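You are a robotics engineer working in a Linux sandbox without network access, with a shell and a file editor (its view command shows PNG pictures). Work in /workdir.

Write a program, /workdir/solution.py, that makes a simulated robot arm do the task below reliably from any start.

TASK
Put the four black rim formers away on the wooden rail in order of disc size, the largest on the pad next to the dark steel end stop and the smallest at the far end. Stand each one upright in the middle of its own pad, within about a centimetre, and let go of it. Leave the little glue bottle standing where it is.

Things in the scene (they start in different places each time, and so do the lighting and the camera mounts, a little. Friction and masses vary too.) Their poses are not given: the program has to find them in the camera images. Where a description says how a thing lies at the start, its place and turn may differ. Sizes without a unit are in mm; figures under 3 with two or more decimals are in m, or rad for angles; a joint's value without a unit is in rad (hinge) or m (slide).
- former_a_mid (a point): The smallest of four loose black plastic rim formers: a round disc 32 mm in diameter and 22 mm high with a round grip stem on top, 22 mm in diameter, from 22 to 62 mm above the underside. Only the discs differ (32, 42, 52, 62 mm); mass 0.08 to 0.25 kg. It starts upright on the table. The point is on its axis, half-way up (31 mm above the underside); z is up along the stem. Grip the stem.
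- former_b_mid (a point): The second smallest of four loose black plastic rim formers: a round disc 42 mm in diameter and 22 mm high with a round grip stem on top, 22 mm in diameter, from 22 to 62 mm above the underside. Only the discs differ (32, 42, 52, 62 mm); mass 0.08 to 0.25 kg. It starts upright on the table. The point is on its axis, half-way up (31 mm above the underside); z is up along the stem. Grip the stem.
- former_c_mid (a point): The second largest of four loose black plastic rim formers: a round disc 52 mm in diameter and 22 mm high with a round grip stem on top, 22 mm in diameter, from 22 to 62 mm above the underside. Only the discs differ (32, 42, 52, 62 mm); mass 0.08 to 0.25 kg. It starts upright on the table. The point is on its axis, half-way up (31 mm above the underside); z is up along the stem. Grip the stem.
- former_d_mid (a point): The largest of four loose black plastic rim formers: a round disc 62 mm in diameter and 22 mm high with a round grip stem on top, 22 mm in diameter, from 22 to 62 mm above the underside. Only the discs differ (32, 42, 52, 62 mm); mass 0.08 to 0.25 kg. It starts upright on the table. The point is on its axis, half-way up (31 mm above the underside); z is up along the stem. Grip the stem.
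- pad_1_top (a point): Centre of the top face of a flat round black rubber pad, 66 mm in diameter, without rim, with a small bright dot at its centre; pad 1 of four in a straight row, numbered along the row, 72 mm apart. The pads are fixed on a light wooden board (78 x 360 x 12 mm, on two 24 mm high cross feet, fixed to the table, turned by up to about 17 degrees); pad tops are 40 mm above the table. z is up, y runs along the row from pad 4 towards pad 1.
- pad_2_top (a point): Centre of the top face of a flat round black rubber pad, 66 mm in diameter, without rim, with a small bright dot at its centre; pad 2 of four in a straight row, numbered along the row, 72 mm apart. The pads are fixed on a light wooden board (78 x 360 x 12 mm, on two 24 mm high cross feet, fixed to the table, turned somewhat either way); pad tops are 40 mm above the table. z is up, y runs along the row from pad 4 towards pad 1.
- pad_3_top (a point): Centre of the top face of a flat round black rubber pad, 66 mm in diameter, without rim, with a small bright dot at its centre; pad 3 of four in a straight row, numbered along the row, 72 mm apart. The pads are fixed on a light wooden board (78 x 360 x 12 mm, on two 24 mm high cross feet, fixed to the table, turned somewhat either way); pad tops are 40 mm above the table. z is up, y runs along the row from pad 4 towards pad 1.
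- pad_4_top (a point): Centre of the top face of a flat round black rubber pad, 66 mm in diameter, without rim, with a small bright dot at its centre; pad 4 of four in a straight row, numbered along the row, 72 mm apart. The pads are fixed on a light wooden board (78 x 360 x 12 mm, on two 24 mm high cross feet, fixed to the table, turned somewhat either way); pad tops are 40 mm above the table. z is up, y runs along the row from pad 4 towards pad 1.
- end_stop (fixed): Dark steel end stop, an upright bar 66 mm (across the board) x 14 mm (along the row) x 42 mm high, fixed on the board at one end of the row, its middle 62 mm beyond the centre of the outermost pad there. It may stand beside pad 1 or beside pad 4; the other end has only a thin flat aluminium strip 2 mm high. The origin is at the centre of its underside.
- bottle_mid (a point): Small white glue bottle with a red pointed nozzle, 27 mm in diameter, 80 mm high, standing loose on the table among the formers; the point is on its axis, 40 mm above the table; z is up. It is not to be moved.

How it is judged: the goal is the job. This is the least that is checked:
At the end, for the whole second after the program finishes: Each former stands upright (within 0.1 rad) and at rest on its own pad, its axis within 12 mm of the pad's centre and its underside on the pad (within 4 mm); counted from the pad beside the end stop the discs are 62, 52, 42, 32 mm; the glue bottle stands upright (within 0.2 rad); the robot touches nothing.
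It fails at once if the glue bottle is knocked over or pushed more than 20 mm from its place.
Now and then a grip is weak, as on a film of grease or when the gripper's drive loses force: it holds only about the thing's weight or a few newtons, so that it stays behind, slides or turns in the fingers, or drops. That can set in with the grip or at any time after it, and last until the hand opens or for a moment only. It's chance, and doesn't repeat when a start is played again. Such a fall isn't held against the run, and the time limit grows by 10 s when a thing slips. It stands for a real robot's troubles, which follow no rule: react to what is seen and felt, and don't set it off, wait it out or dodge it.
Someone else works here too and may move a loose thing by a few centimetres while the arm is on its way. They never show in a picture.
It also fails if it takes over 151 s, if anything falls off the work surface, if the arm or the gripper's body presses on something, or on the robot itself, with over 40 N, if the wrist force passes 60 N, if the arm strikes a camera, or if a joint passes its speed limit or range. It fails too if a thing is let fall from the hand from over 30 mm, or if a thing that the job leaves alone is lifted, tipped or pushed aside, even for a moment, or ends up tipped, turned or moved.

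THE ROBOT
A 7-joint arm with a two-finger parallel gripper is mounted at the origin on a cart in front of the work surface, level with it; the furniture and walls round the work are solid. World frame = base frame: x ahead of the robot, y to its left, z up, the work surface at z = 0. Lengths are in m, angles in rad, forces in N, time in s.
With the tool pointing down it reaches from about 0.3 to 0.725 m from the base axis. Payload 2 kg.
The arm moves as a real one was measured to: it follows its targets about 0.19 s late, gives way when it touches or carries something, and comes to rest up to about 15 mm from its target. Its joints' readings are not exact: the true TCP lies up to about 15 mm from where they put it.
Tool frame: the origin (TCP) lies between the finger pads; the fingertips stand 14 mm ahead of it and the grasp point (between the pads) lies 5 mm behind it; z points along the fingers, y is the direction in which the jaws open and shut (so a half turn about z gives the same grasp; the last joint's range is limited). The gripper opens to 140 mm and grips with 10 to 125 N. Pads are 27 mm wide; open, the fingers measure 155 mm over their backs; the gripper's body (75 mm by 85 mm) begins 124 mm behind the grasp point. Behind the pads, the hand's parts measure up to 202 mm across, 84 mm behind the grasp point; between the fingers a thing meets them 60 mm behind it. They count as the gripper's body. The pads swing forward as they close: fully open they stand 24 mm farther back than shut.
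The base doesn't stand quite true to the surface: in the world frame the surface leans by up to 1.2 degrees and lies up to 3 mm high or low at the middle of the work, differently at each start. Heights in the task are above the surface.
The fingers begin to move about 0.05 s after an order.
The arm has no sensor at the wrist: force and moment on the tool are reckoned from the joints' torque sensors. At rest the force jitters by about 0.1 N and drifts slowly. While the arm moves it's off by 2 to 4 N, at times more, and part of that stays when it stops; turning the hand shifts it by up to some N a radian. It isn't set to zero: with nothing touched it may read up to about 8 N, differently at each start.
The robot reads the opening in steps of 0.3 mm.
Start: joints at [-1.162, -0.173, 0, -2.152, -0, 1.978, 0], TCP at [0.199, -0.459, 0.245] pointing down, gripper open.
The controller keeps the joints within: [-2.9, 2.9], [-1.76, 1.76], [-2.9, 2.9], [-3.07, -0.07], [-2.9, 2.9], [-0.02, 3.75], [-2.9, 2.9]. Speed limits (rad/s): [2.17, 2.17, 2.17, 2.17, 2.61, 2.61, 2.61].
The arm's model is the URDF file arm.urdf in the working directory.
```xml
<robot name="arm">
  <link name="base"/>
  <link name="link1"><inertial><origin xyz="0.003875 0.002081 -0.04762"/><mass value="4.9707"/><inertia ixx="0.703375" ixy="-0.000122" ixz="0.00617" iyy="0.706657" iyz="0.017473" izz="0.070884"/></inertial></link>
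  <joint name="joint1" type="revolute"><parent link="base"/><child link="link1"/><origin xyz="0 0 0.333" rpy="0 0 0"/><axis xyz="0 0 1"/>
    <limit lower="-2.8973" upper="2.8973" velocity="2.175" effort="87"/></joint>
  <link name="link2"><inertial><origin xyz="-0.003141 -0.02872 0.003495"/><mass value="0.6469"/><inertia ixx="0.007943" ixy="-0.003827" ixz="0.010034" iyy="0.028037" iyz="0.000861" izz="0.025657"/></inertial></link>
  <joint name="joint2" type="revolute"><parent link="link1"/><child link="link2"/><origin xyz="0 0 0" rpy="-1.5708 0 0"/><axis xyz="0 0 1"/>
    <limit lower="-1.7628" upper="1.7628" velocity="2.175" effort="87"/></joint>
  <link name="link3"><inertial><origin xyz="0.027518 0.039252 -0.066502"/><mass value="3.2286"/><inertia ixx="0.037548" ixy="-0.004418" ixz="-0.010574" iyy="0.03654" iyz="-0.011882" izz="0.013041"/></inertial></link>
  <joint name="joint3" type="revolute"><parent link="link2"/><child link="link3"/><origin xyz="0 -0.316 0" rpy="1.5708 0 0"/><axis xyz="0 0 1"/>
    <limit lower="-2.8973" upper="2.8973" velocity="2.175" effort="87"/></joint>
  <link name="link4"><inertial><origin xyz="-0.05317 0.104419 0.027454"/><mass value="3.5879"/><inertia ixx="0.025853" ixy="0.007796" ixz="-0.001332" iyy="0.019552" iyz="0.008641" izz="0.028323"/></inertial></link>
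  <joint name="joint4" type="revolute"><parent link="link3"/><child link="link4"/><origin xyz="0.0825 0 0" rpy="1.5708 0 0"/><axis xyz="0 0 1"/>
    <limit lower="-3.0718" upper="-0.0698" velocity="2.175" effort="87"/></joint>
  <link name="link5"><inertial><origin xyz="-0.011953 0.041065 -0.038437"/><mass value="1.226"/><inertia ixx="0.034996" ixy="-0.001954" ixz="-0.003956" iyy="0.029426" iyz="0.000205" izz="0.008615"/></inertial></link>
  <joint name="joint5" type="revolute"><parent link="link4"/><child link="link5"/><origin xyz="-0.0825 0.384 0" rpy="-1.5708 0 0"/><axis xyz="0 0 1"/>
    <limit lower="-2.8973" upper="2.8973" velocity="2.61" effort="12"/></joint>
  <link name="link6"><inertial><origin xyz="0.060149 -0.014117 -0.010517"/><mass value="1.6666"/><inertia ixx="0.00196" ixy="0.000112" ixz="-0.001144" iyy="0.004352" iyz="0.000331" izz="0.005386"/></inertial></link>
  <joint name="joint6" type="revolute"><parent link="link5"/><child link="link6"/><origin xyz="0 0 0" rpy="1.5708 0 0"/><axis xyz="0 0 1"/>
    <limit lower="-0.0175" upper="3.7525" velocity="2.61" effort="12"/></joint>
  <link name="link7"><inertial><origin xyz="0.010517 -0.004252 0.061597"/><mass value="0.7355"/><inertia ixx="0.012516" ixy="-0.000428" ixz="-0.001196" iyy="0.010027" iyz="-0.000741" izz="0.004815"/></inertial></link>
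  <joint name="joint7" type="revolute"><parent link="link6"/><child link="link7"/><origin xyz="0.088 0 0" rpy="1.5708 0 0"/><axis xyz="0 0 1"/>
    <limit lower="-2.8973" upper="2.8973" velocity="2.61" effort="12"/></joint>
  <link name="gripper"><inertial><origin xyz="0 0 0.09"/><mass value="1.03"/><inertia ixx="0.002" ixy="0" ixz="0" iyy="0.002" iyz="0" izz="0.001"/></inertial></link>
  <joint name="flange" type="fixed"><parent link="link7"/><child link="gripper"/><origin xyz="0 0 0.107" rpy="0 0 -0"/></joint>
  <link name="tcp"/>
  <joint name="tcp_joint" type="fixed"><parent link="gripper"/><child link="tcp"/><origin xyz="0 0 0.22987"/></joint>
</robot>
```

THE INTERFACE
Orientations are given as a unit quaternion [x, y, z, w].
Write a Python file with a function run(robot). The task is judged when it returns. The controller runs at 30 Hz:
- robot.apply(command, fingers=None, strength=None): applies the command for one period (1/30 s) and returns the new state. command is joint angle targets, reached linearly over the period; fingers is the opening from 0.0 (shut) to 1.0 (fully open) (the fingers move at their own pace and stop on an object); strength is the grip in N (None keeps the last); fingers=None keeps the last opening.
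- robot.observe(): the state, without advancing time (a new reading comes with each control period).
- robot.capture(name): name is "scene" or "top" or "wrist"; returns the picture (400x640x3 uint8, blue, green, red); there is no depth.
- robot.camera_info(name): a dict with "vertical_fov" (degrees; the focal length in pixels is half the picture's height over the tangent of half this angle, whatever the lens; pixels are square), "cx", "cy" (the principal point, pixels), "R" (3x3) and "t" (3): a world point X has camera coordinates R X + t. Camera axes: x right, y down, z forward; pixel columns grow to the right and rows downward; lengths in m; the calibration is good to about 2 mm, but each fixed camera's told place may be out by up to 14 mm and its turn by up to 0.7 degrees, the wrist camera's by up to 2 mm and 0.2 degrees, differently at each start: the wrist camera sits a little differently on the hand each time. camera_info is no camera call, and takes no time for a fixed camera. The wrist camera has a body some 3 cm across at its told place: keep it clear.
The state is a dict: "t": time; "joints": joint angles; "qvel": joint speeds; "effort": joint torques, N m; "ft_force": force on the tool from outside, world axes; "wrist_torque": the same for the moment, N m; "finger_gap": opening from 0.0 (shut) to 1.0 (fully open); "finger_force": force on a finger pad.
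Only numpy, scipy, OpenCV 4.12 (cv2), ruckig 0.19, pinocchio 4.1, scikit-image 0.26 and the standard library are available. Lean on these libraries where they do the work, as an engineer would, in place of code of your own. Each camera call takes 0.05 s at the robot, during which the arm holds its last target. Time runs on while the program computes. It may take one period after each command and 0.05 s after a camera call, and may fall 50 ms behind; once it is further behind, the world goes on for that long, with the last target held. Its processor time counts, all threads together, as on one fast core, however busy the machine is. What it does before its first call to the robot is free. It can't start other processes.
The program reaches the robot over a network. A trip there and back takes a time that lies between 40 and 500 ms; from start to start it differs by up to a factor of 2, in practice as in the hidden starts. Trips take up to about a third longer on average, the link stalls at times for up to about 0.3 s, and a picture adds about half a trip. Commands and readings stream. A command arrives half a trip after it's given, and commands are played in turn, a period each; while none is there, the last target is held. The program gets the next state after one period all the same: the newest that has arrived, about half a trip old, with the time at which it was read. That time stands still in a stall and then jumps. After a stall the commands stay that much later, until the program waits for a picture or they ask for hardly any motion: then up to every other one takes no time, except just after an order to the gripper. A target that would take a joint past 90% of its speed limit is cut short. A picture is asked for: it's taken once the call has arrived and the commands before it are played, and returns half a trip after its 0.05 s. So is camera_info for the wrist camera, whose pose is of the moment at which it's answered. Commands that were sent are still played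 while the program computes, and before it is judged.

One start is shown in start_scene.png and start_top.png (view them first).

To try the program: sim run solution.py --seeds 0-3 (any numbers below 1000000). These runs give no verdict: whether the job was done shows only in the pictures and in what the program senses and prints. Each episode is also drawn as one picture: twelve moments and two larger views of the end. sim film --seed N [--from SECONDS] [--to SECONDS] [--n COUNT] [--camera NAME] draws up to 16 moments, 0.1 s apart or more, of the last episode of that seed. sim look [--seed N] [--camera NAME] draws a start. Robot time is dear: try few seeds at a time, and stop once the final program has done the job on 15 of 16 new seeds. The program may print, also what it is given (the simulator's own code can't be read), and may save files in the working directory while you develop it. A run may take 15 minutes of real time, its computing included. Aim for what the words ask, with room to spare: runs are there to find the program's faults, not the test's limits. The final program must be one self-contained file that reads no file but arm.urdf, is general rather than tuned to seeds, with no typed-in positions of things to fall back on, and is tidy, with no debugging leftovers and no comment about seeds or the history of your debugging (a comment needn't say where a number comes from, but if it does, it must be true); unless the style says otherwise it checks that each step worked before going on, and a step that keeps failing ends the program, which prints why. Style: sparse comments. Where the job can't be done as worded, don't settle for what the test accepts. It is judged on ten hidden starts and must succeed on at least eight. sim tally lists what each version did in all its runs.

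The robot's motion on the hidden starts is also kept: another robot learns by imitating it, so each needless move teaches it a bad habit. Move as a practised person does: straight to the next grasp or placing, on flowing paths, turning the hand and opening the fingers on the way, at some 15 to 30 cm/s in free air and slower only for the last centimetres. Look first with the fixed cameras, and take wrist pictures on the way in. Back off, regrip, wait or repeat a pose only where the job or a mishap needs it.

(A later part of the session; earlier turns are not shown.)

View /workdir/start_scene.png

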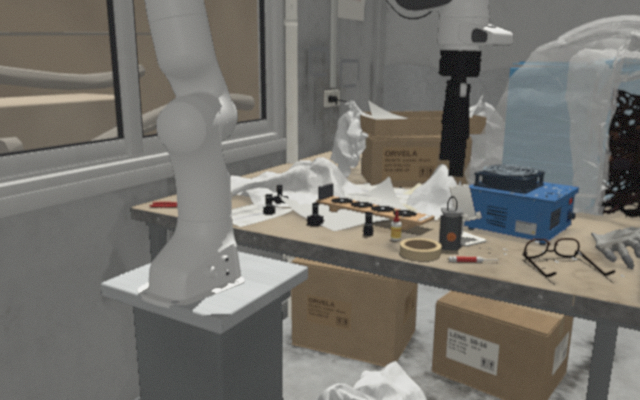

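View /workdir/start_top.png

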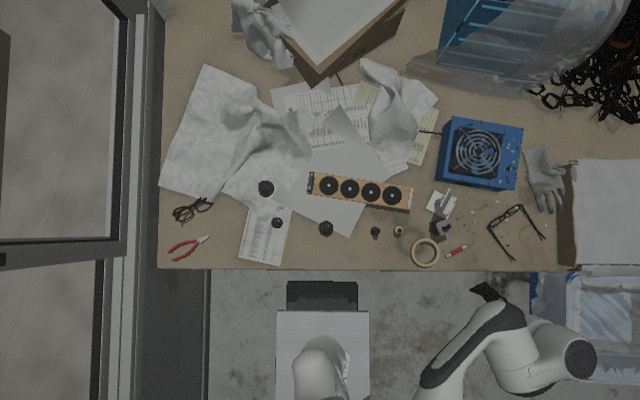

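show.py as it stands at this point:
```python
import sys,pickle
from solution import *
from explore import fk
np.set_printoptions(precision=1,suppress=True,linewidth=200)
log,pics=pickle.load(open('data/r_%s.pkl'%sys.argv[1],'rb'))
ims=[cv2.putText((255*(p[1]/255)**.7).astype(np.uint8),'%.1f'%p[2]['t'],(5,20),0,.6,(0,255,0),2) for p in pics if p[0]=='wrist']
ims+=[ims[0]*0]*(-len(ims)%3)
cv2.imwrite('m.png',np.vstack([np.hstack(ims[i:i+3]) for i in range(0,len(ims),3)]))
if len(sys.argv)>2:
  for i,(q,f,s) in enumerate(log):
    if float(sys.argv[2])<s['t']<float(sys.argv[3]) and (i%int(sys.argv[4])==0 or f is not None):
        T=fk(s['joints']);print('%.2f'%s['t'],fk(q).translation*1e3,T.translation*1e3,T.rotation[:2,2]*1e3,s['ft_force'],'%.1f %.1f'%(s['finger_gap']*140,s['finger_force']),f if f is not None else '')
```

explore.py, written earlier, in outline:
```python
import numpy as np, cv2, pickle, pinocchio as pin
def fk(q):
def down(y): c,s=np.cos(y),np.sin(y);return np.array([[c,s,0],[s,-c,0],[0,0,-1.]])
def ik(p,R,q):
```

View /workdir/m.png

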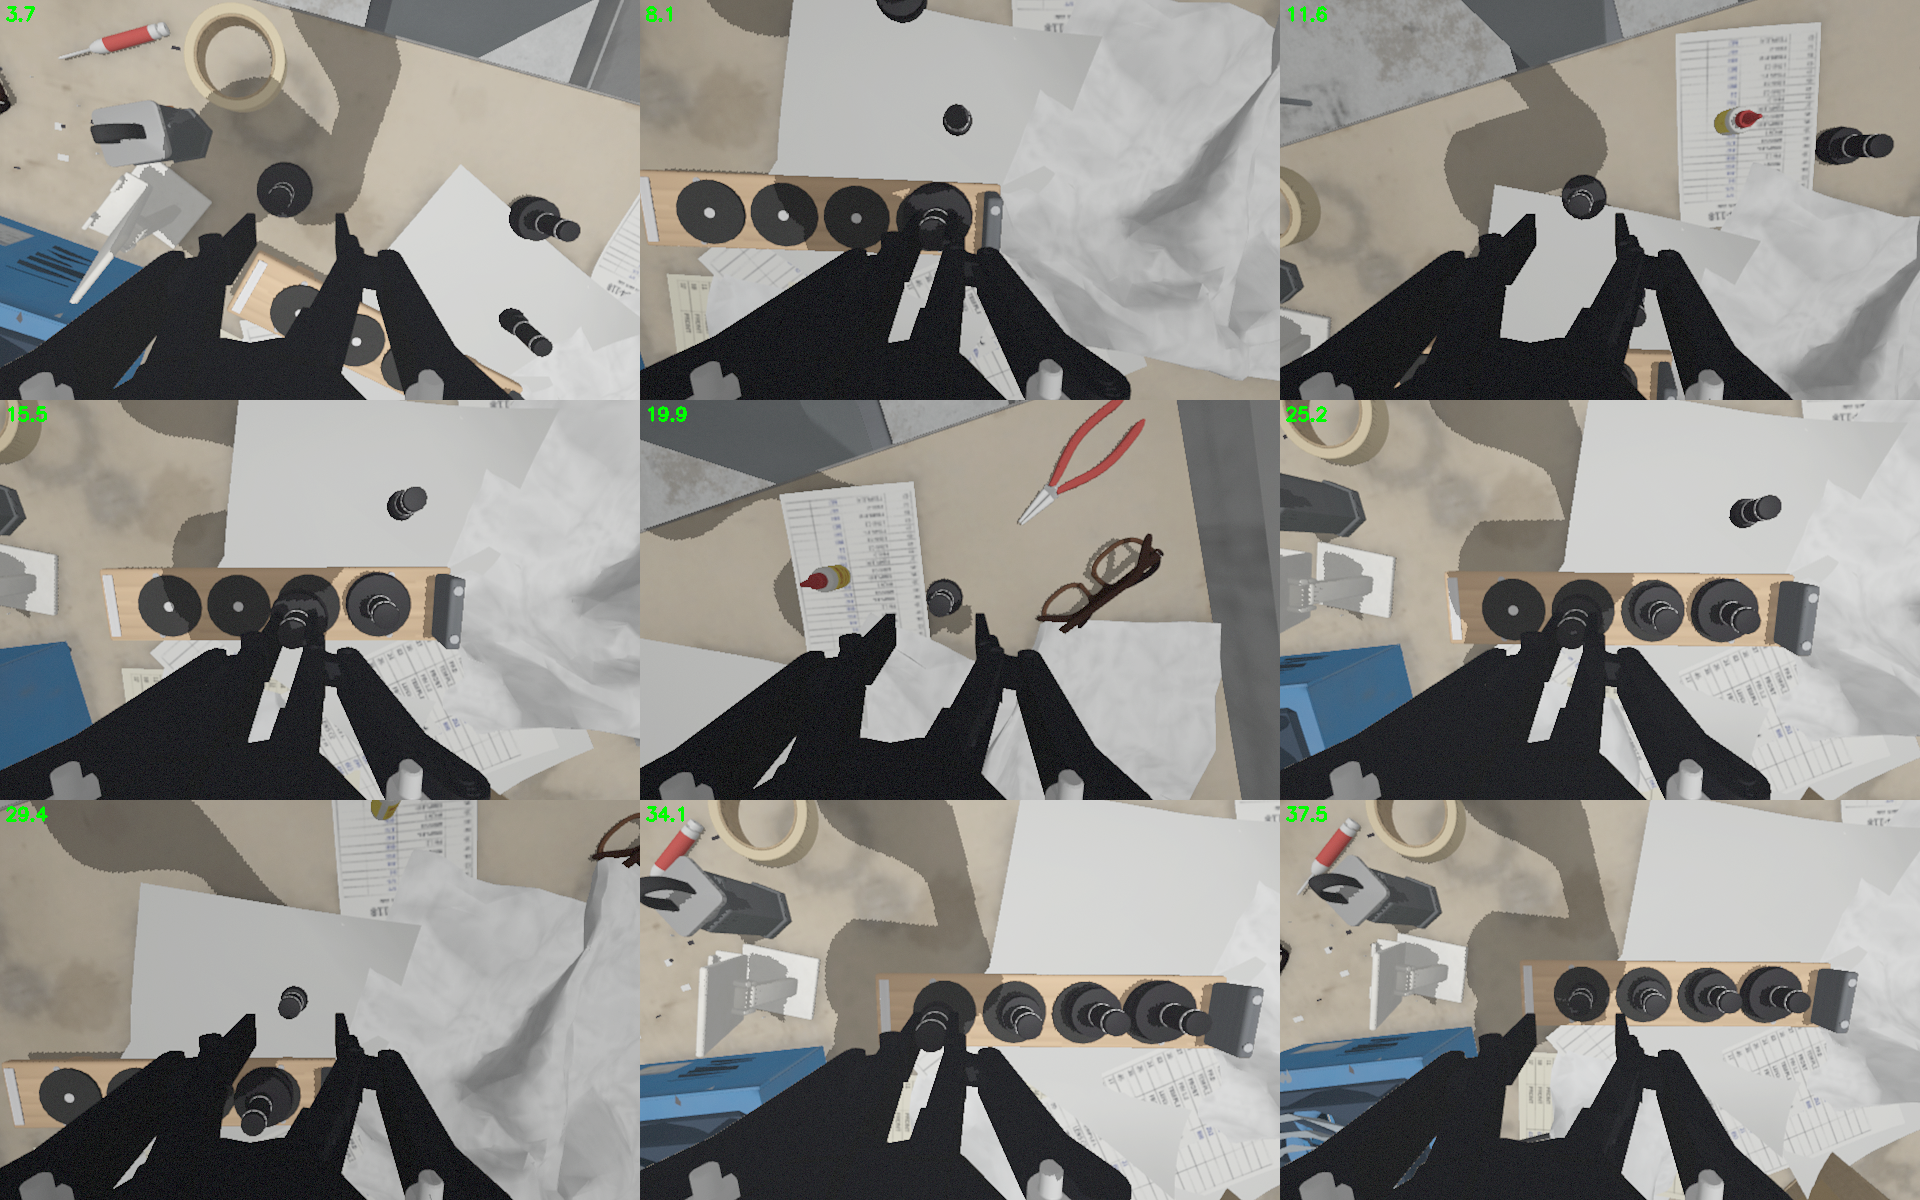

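```bash
cd /workdir; python show.py 504394 29 37 3 | cut -c1-110; cat > id.py <<'E'
import sys,pickle
from explore import *
from scipy.optimize import least_squares
from scipy.ndimage import gaussian_filter1d
np.set_printoptions(precision=3,suppress=True,linewidth=200)
def load(fn):
    log=pickle.load(open(fn,'rb'))[0];t=np.array([l[2 if len(l)==3 else 1]['t'] for l in log]);segs=np.split(np.arange(len(t)),np.where(np.diff(t)>.2)[0]+1);out=[]
    for s in segs:
        if len(s)<30: continue
        k=np.arange(len(s));tc=np.percentile(t[s]-k/30,70)+k/30
        st=[log[i][-1] for i in s];tt,u=np.unique(t[s],return_index=True)
        out.append((tc,np.array([log[i][0] for i in s]),tt,np.array([st[i]['joints'] for i in u]),np.array([st[i]['qvel'] for i in u])))
    return out
def prep(S,delay):
    E,V,A,JJ,MM=[],[],[],[],[]
    for tc,qc,t,q,v in S:
        qd=np.column_stack([np.interp(t-delay,tc,c) for c in qc.T]);a=np.gradient(gaussian_filter1d(v,1,axis=0),t,axis=0)
        for i in range(6,len(t)-2):
            E.append(qd[i]-q[i]);V.append(v[i]);A.append(a[i]);JJ.append(pin.computeFrameJacobian(m,d,q[i],F,pin.LOCAL_WORLD_ALIGNED).copy());M=pin.crba(m,d,q[i]);MM.append(M@a[i])
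    return map(np.array,(E,V,A,JJ,MM))
if __name__=='__main__':
  S=sum([load(f) for f in sys.argv[1:]],[])
  for delay in (.12,.15,.18,.21,.24):
    E,V,A,J,Ma=prep(S,delay);mv=np.abs(V)>.03
    def res(p):
        Jf=J.copy();r=np.array([0,0,1.])*p[4]
        Jf[:,:3]+=np.cross(J[:,3:].transpose(0,2,1),r).transpose(0,2,1)
        G=lambda k,x:np.einsum('nij,ni->nj',Jf,k*np.einsum('nij,nj->ni',Jf,x))
        tau=G(np.repeat(p[:2],3),E)+np.array([40,30,50,25,35,25,10])*E-G(np.repeat(p[2:4],3),V)-p[5:12]*V-p[12:19]*np.sign(V)-p[19]*Ma-p[20]*A
        return tau[mv]
    r=least_squares(res,np.r_[400,15,37,2,.23,4,6,5,5,3,2,1,np.ones(7)*.5,1,.1],loss='soft_l1',f_scale=.2)
    print(delay,np.abs(r.fun).mean().round(3),r.x,mv.sum(0))
E
python id.py data/e0.pkl data/r_504394.pkl
```

```text
29.47 [589.8  28.2 130.3] [588.7  31.2 127.3] [-16.2  16.6] [-5.6  1.5 -3.9] 62.0 0.0 
29.57 [586.9  24.7 123.4] [588.7  31.4 127.3] [-16.2  16.5] [-6.   1.3 -3.7] 62.0 0.0 
29.66 [581.8  17.7 109.3] [588.7  31.5 127.3] [-16.2  16.4] [-5.9  1.3 -4. ] 62.0 0.0 
29.75 [583.4  19.3  90.5] [588.8  31.  127.2] [-15.7  16. ] [-5.8  1.9 -3.6] 62.0 0.0 
29.87 [584.1  20.1  74.8] [588.4  28.1 123.8] [-12.5  15. ] [-5.6  2.5 -1.6] 62.0 0.0 
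29.96 [583.7  19.5  63.5] [586.   23.8 116.1] [-9.7 13.7] [-6.2  1.9 -0.8] 62.0 0.0 
30.06 [583.4  19.2  56.7] [583.5  21.  102.5] [-8.1 13. ] [-5.1 -0.6 -1.6] 62.0 0.0 
30.15 [583.6  19.2  51.9] [582.   20.9  87.4] [-8.8 13.4] [-4.7  1.3 -1.2] 62.0 0.0 
30.15 [584.   19.3  48.3] [582.   20.9  87.4] [-8.8 13.4] [-4.7  1.3 -1.2] 62.0 0.0 
30.35 [584.4  19.3  45.1] [580.2  21.9  60.2] [-14.3  13.7] [-3.8  1.1 -3.6] 62.0 0.0 
30.47 [585.2  19.1  41.7] [580.2  21.9  53.8] [-16.1  13.6] [-3.2  0.8 -3.1] 62.0 0.0 
30.55 [585.9  18.9  41.6] [580.6  21.8  52.9] [-15.5  13.5] [-3.7  0.7 -2.5] 62.0 0.0 
30.67 [586.5  18.8  43.1] [581.5  21.7  52.5] [-12.9  13.3] [-4.2  1.  -2.1] 62.0 0.0 
30.75 [586.5  18.8  43.4] [582.   21.7  51.4] [-11.8  13.1] [-4.7  1.4 -1.6] 62.0 0.0 
30.80 [586.5  18.8  43.4] [582.3  21.7  50.3] [-11.4  12.9] [-4.2  1.  -1.4] 62.0 0.0 0.0
30.87 [586.5  18.8  43.4] [582.6  21.6  48.3] [-11.2  12.8] [-4.1  0.9 -0.8] 62.0 0.0 
30.97 [586.5  18.8  43.4] [582.7  21.5  45.2] [-11.9  12.5] [-4.8  0.7 -1.5] 62.0 0.0 
31.07 [586.5  18.8  43.4] [582.4  21.2  43.5] [-13.1  12.2] [-4.2  0.3 -1.7] 62.0 0.0 
31.17 [586.5  18.8  43.4] [582.4  20.9  43.4] [-13.   11.9] [-4.   0.6 -1.4] 52.1 0.0 
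31.26 [586.5  18.8  43.4] [582.5  20.8  43.4] [-12.9  11.7] [-4.   0.6 -1.6] 29.4 0.0 
31.37 [586.2  19.1  44.5] [583.1  20.6  43.8] [-11.2  11. ] [-5.   0.5 -3.4] 20.1 38.9 
31.44 [585.7  19.5  52.7] [583.1  20.6  43.7] [-11.3  10.8] [-4.6  0.6 -1.5] 20.1 39.1 
31.57 [585.3  19.8  70.1] [583.1  20.6  43.7] [-11.3  10.6] [-4.3  0.7 -3. ] 20.8 24.3 
31.67 [585.1  19.2  93.8] [583.   20.6  43.6] [-11.4  10.4] [-4.5  0.6 -2.6] 21.1 16.8 
31.76 [585.3  13.3 118.7] [583.   20.6  43.6] [-11.4  10.2] [-4.6  0.5 -2.4] 21.1 16.6 
31.82 [586.2  -1.5 134.8] [583.   20.7  43.6] [-11.4  10.1] [-4.5  0.3 -2.3] 21.1 16.6 
31.82 [587.8 -24.8 149.2] [583.   20.7  43.6] [-11.4  10.1] [-4.5  0.3 -2.3] 21.1 16.6 
32.06 [589.8 -52.8 161.3] [586.4  21.5  56.9] [-4.2  9.9] [-5.1  1.5 -7.4] 21.1 16.6 
32.16 [591.6 -78.8 170.5] [588.2  20.4  77.4] [-3.8  9.1] [-5.7  1.2 -6.8] 21.1 16.6 
32.26 [ 593.5 -104.5  178.7] [590.5  14.6 103. ] [0.8 6.6] [-5.5  2.9 -5.9] 21.1 16.6 
32.35 [ 595.4 -130.4  186.1] [591.8   2.7 124.5] [6.3 3.4] [-6.6  5.2 -4.7] 21.1 16.6 
32.45 [ 597.3 -156.6  192.5] [592.4 -19.5 142.9] [9.5 0.2] [-5.8  4.2 -6.9] 21.1 16.6 
32.56 [ 599.2 -183.1  197.4] [592.7 -51.5 156.9] [10.8 -3.4] [-5.5  1.1 -5.1] 21.1 16.6 
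32.66 [ 601.2 -209.5  199.6] [592.5 -82.3 166.1] [10.6 -6.5] [-4.4 -0.7 -4.5] 21.1 16.6 
32.77 [ 602.7 -229.9  196.2] [ 591.1 -112.9  175.6] [10.3 -9.3] [-6.1  1.8 -2.7] 21.1 16.6 
32.87 [ 603.4 -239.9  186.8] [ 590.5 -138.8  184. ] [ 10.5 -12. ] [-8.5  2.4 -4.7] 21.1 16.6 
32.96 [ 603.7 -243.9  171.8] [ 590.9 -161.8  190.8] [ 10.7 -14.8] [-6.7  1.7 -4.1] 21.1 16.6 
33.07 [ 603.7 -243.6  150. ] [ 591.9 -189.6  196.6] [ 10.4 -18.6] [-6.3  3.  -3.1] 21.1 16.6 
33.16 [ 603.4 -241.   132.8] [ 592.9 -212.7  198.4] [ 10.1 -22.2] [-4.6  2.8 -3.9] 21.1 16.6 
33.25 [ 603.4 -240.1  128.6] [ 593.9 -232.2  195.6] [  9. -25.] [-4.9  0.8 -3.6] 21.1 16.6 
33.37 [ 603.4 -240.   131.4] [ 591.9 -246.   184.2] [ -4.1 -22.9] [-3.5  1.2 -2.1] 21.1 16.6 
33.46 [ 603.3 -240.   134.3] [ 592.  -249.6  170.2] [-13. -21.] [-5.6  0.7 -3.1] 21.1 16.6 
33.55 [ 603.3 -240.   134.6] [ 595.3 -249.   153.2] [-16.2 -20.3] [-6.2  0.7 -4.9] 21.1 16.6 
33.66 [ 603.3 -240.   134.6] [ 598.  -245.1  133.7] [-21.3 -17.7] [-5.   0.6 -6.5] 21.1 16.6 
34.17 [ 603.5 -239.9  133.5] [ 600.1 -242.3  126.7] [-18.8 -10.6] [-6.   1.1 -5.6] 21.1 16.6 
34.27 [ 604.6 -239.3  127.1] [ 600.2 -242.3  126.8] [-18.5 -10.2] [-6.   1.1 -5.9] 21.1 16.6 
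34.38 [ 605.1 -238.9  118.9] [ 600.3 -242.1  126.8] [-18.5 -10. ] [-5.7  0.7 -5.8] 21.1 16.6 
34.48 [ 605.7 -238.5  112.8] [ 600.5 -241.5  126.7] [-18.2  -9.3] [-5.9  0.3 -5.2] 21.1 16.6 
34.58 [ 606.4 -238.2  106.8] [ 601.1 -240.7  126.2] [-17.2  -8.4] [-5.9  0.3 -3.8] 21.1 16.6 
34.68 [ 607.1 -237.9  100.8] [ 601.9 -240.1  122.7] [-15.3  -8. ] [-5.9  1.5 -1.3] 21.1 16.6 
34.77 [ 607.5 -237.9   95.6] [ 602.3 -239.5  117.2] [-15.2  -7.3] [-5.7  0.8 -2.2] 21.1 16.6 
34.88 [ 607.9 -237.9   92.3] [ 602.8 -238.9  110.1] [-15.8  -6.3] [-5.2  0.8 -3. ] 21.1 16.6 
34.97 [ 608.2 -238.    90.2] [ 603.3 -238.6  103.6] [-16.3  -5.6] [-4.5  0.7 -3.8] 21.1 16.6 
35.08 [ 608.4 -238.3   88.5] [ 603.9 -238.3   96.5] [-16.8  -4.8] [-4.7  0.7 -4.5] 21.1 16.6 
35.17 [ 608.4 -238.5   86.8] [ 604.3 -238.3   92.7] [-17.1  -4.2] [-5.2  1.2 -4.9] 21.1 16.6 
35.27 [ 608.4 -238.8   84.9] [ 604.8 -238.3   89.5] [-17.1  -3.7] [-5.8  0.6 -4.6] 21.1 16.6 
35.38 [ 608.2 -239.    82.9] [ 605.1 -238.5   88. ] [-16.7  -3.3] [-5.6  0.6 -4.5] 21.1 16.6 
35.48 [ 608.  -239.2   81.7] [ 605.3 -238.7   86.9] [-16.1  -3. ] [-5.9  0.3 -4.5] 21.1 16.6 
35.57 [ 607.8 -239.4   82.1] [ 605.5 -238.9   85.9] [-15.5  -2.8] [-5.9 -0.1 -4.2] 21.1 16.6 
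35.67 [ 607.6 -239.4   82.6] [ 605.5 -239.1   84.2] [-15.1  -2.4] [-5.4  0.2 -4.5] 21.1 16.6 
35.77 [ 607.6 -239.4   82.6] [ 605.4 -239.3   82.5] [-15.3  -2. ] [-5.9 -0.  -4.1] 21.1 16.6 
35.88 [ 607.6 -239.4   82.6] [ 605.1 -239.3   81.5] [-15.7  -1.4] [-6.7 -0.2 -3.9] 21.1 16.6 
35.94 [ 607.6 -239.4   82.6] [ 605.1 -239.4   81.5] [-15.7  -1.2] [-6.6 -0.1 -3.6] 21.1 16.6 0.442857142857142
35.98 [ 607.6 -239.4   82.6] [ 605.1 -239.4   81.5] [-15.5  -1.1] [-6.5 -0.1 -3.5] 21.1 16.6 
36.07 [ 607.6 -239.4   82.6] [ 605.2 -239.4   81.5] [-15.3  -0.8] [-6.4 -0.  -3.5] 21.1 16.6 
36.17 [ 607.6 -239.4   82.6] [ 605.4 -239.4   81.5] [-14.7  -0.7] [-6.1 -0.  -2. ] 33.0 0.0 
36.27 [ 606.9 -239.5   85.3] [ 605.7 -239.4   81.6] [-13.8  -0.7] [-6.2  0.2 -2.6] 58.1 0.0 
36.37 [ 606.4 -239.5   96.9] [ 605.8 -239.4   81.6] [-13.5  -0.6] [-6.5  0.1 -2.9] 62.0 0.0 
36.47 [ 606.  -239.5  116.5] [ 605.8 -239.4   81.6] [-13.3  -0.4] [-6.5  0.2 -2.8] 62.0 0.0 
36.57 [ 605.6 -239.5  141.5] [ 605.8 -239.4   81.7] [-13.1  -0.2] [-6.7  0.3 -3.2] 62.0 0.0 
36.67 [ 605.4 -239.5  161.2] [ 607.  -240.    84.9] [-8.3 -1.8] [-7.6  0.6 -6.4] 62.0 0.0 
36.78 [ 605.1 -239.5  168.1] [ 609.  -240.9   97.2] [-1.5 -4. ] [-6.4  0.3 -7.1] 62.0 0.0 
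36.88 [ 605.  -239.5  167.4] [ 609.9 -241.2  118.2] [ 0.9 -4.1] [-4.7  1.8 -5.2] 62.0 0.0 
36.98 [ 604.8 -239.5  163.7] [ 610.6 -241.3  140.9] [ 5.5 -5.1] [-5.1  0.8 -4.3] 62.0 0.0 
0.12 0.395 [-71.995  -0.191 -20.398   0.001   0.567   9.922   8.236   7.195   7.642  33.844   4.917   3.122   0.405   0.237   0.53    0.492  -0.53    0.578   0.109  -0.205   0.558] [689 826 449 774  15 812 433]
0.15 0.361 [-72.067  -0.463 -18.657  -0.077   0.577   8.897   7.523   5.927   7.073  32.694   4.62    2.931   0.398   0.23    0.595   0.478  -0.538   0.523   0.094  -0.181   0.462] [689 826 449 774  15 812 433]
0.18 0.335 [-72.403  -0.908 -16.966  -0.186   0.58    7.893   6.792   4.664   6.466  31.091   4.354   2.738   0.39    0.224   0.656   0.464  -0.514   0.462   0.073  -0.157   0.367] [689 826 449 774  15 812 433]
0.21 0.316 [-72.879  -1.597 -15.272  -0.326   0.577   6.909   6.047   3.451   5.837  29.243   3.999   2.554   0.382   0.218   0.708   0.449  -0.47    0.415   0.042  -0.132   0.274] [689 826 449 774  15 812 433]
0.24 0.303 [-73.336  -2.417 -13.562  -0.458   0.567   5.943   5.289   2.346   5.188  27.289   3.578   2.356   0.376   0.214   0.747   0.432  -0.408   0.377   0.009  -0.108   0.187] [689 826 449 774  15 812 433]
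```

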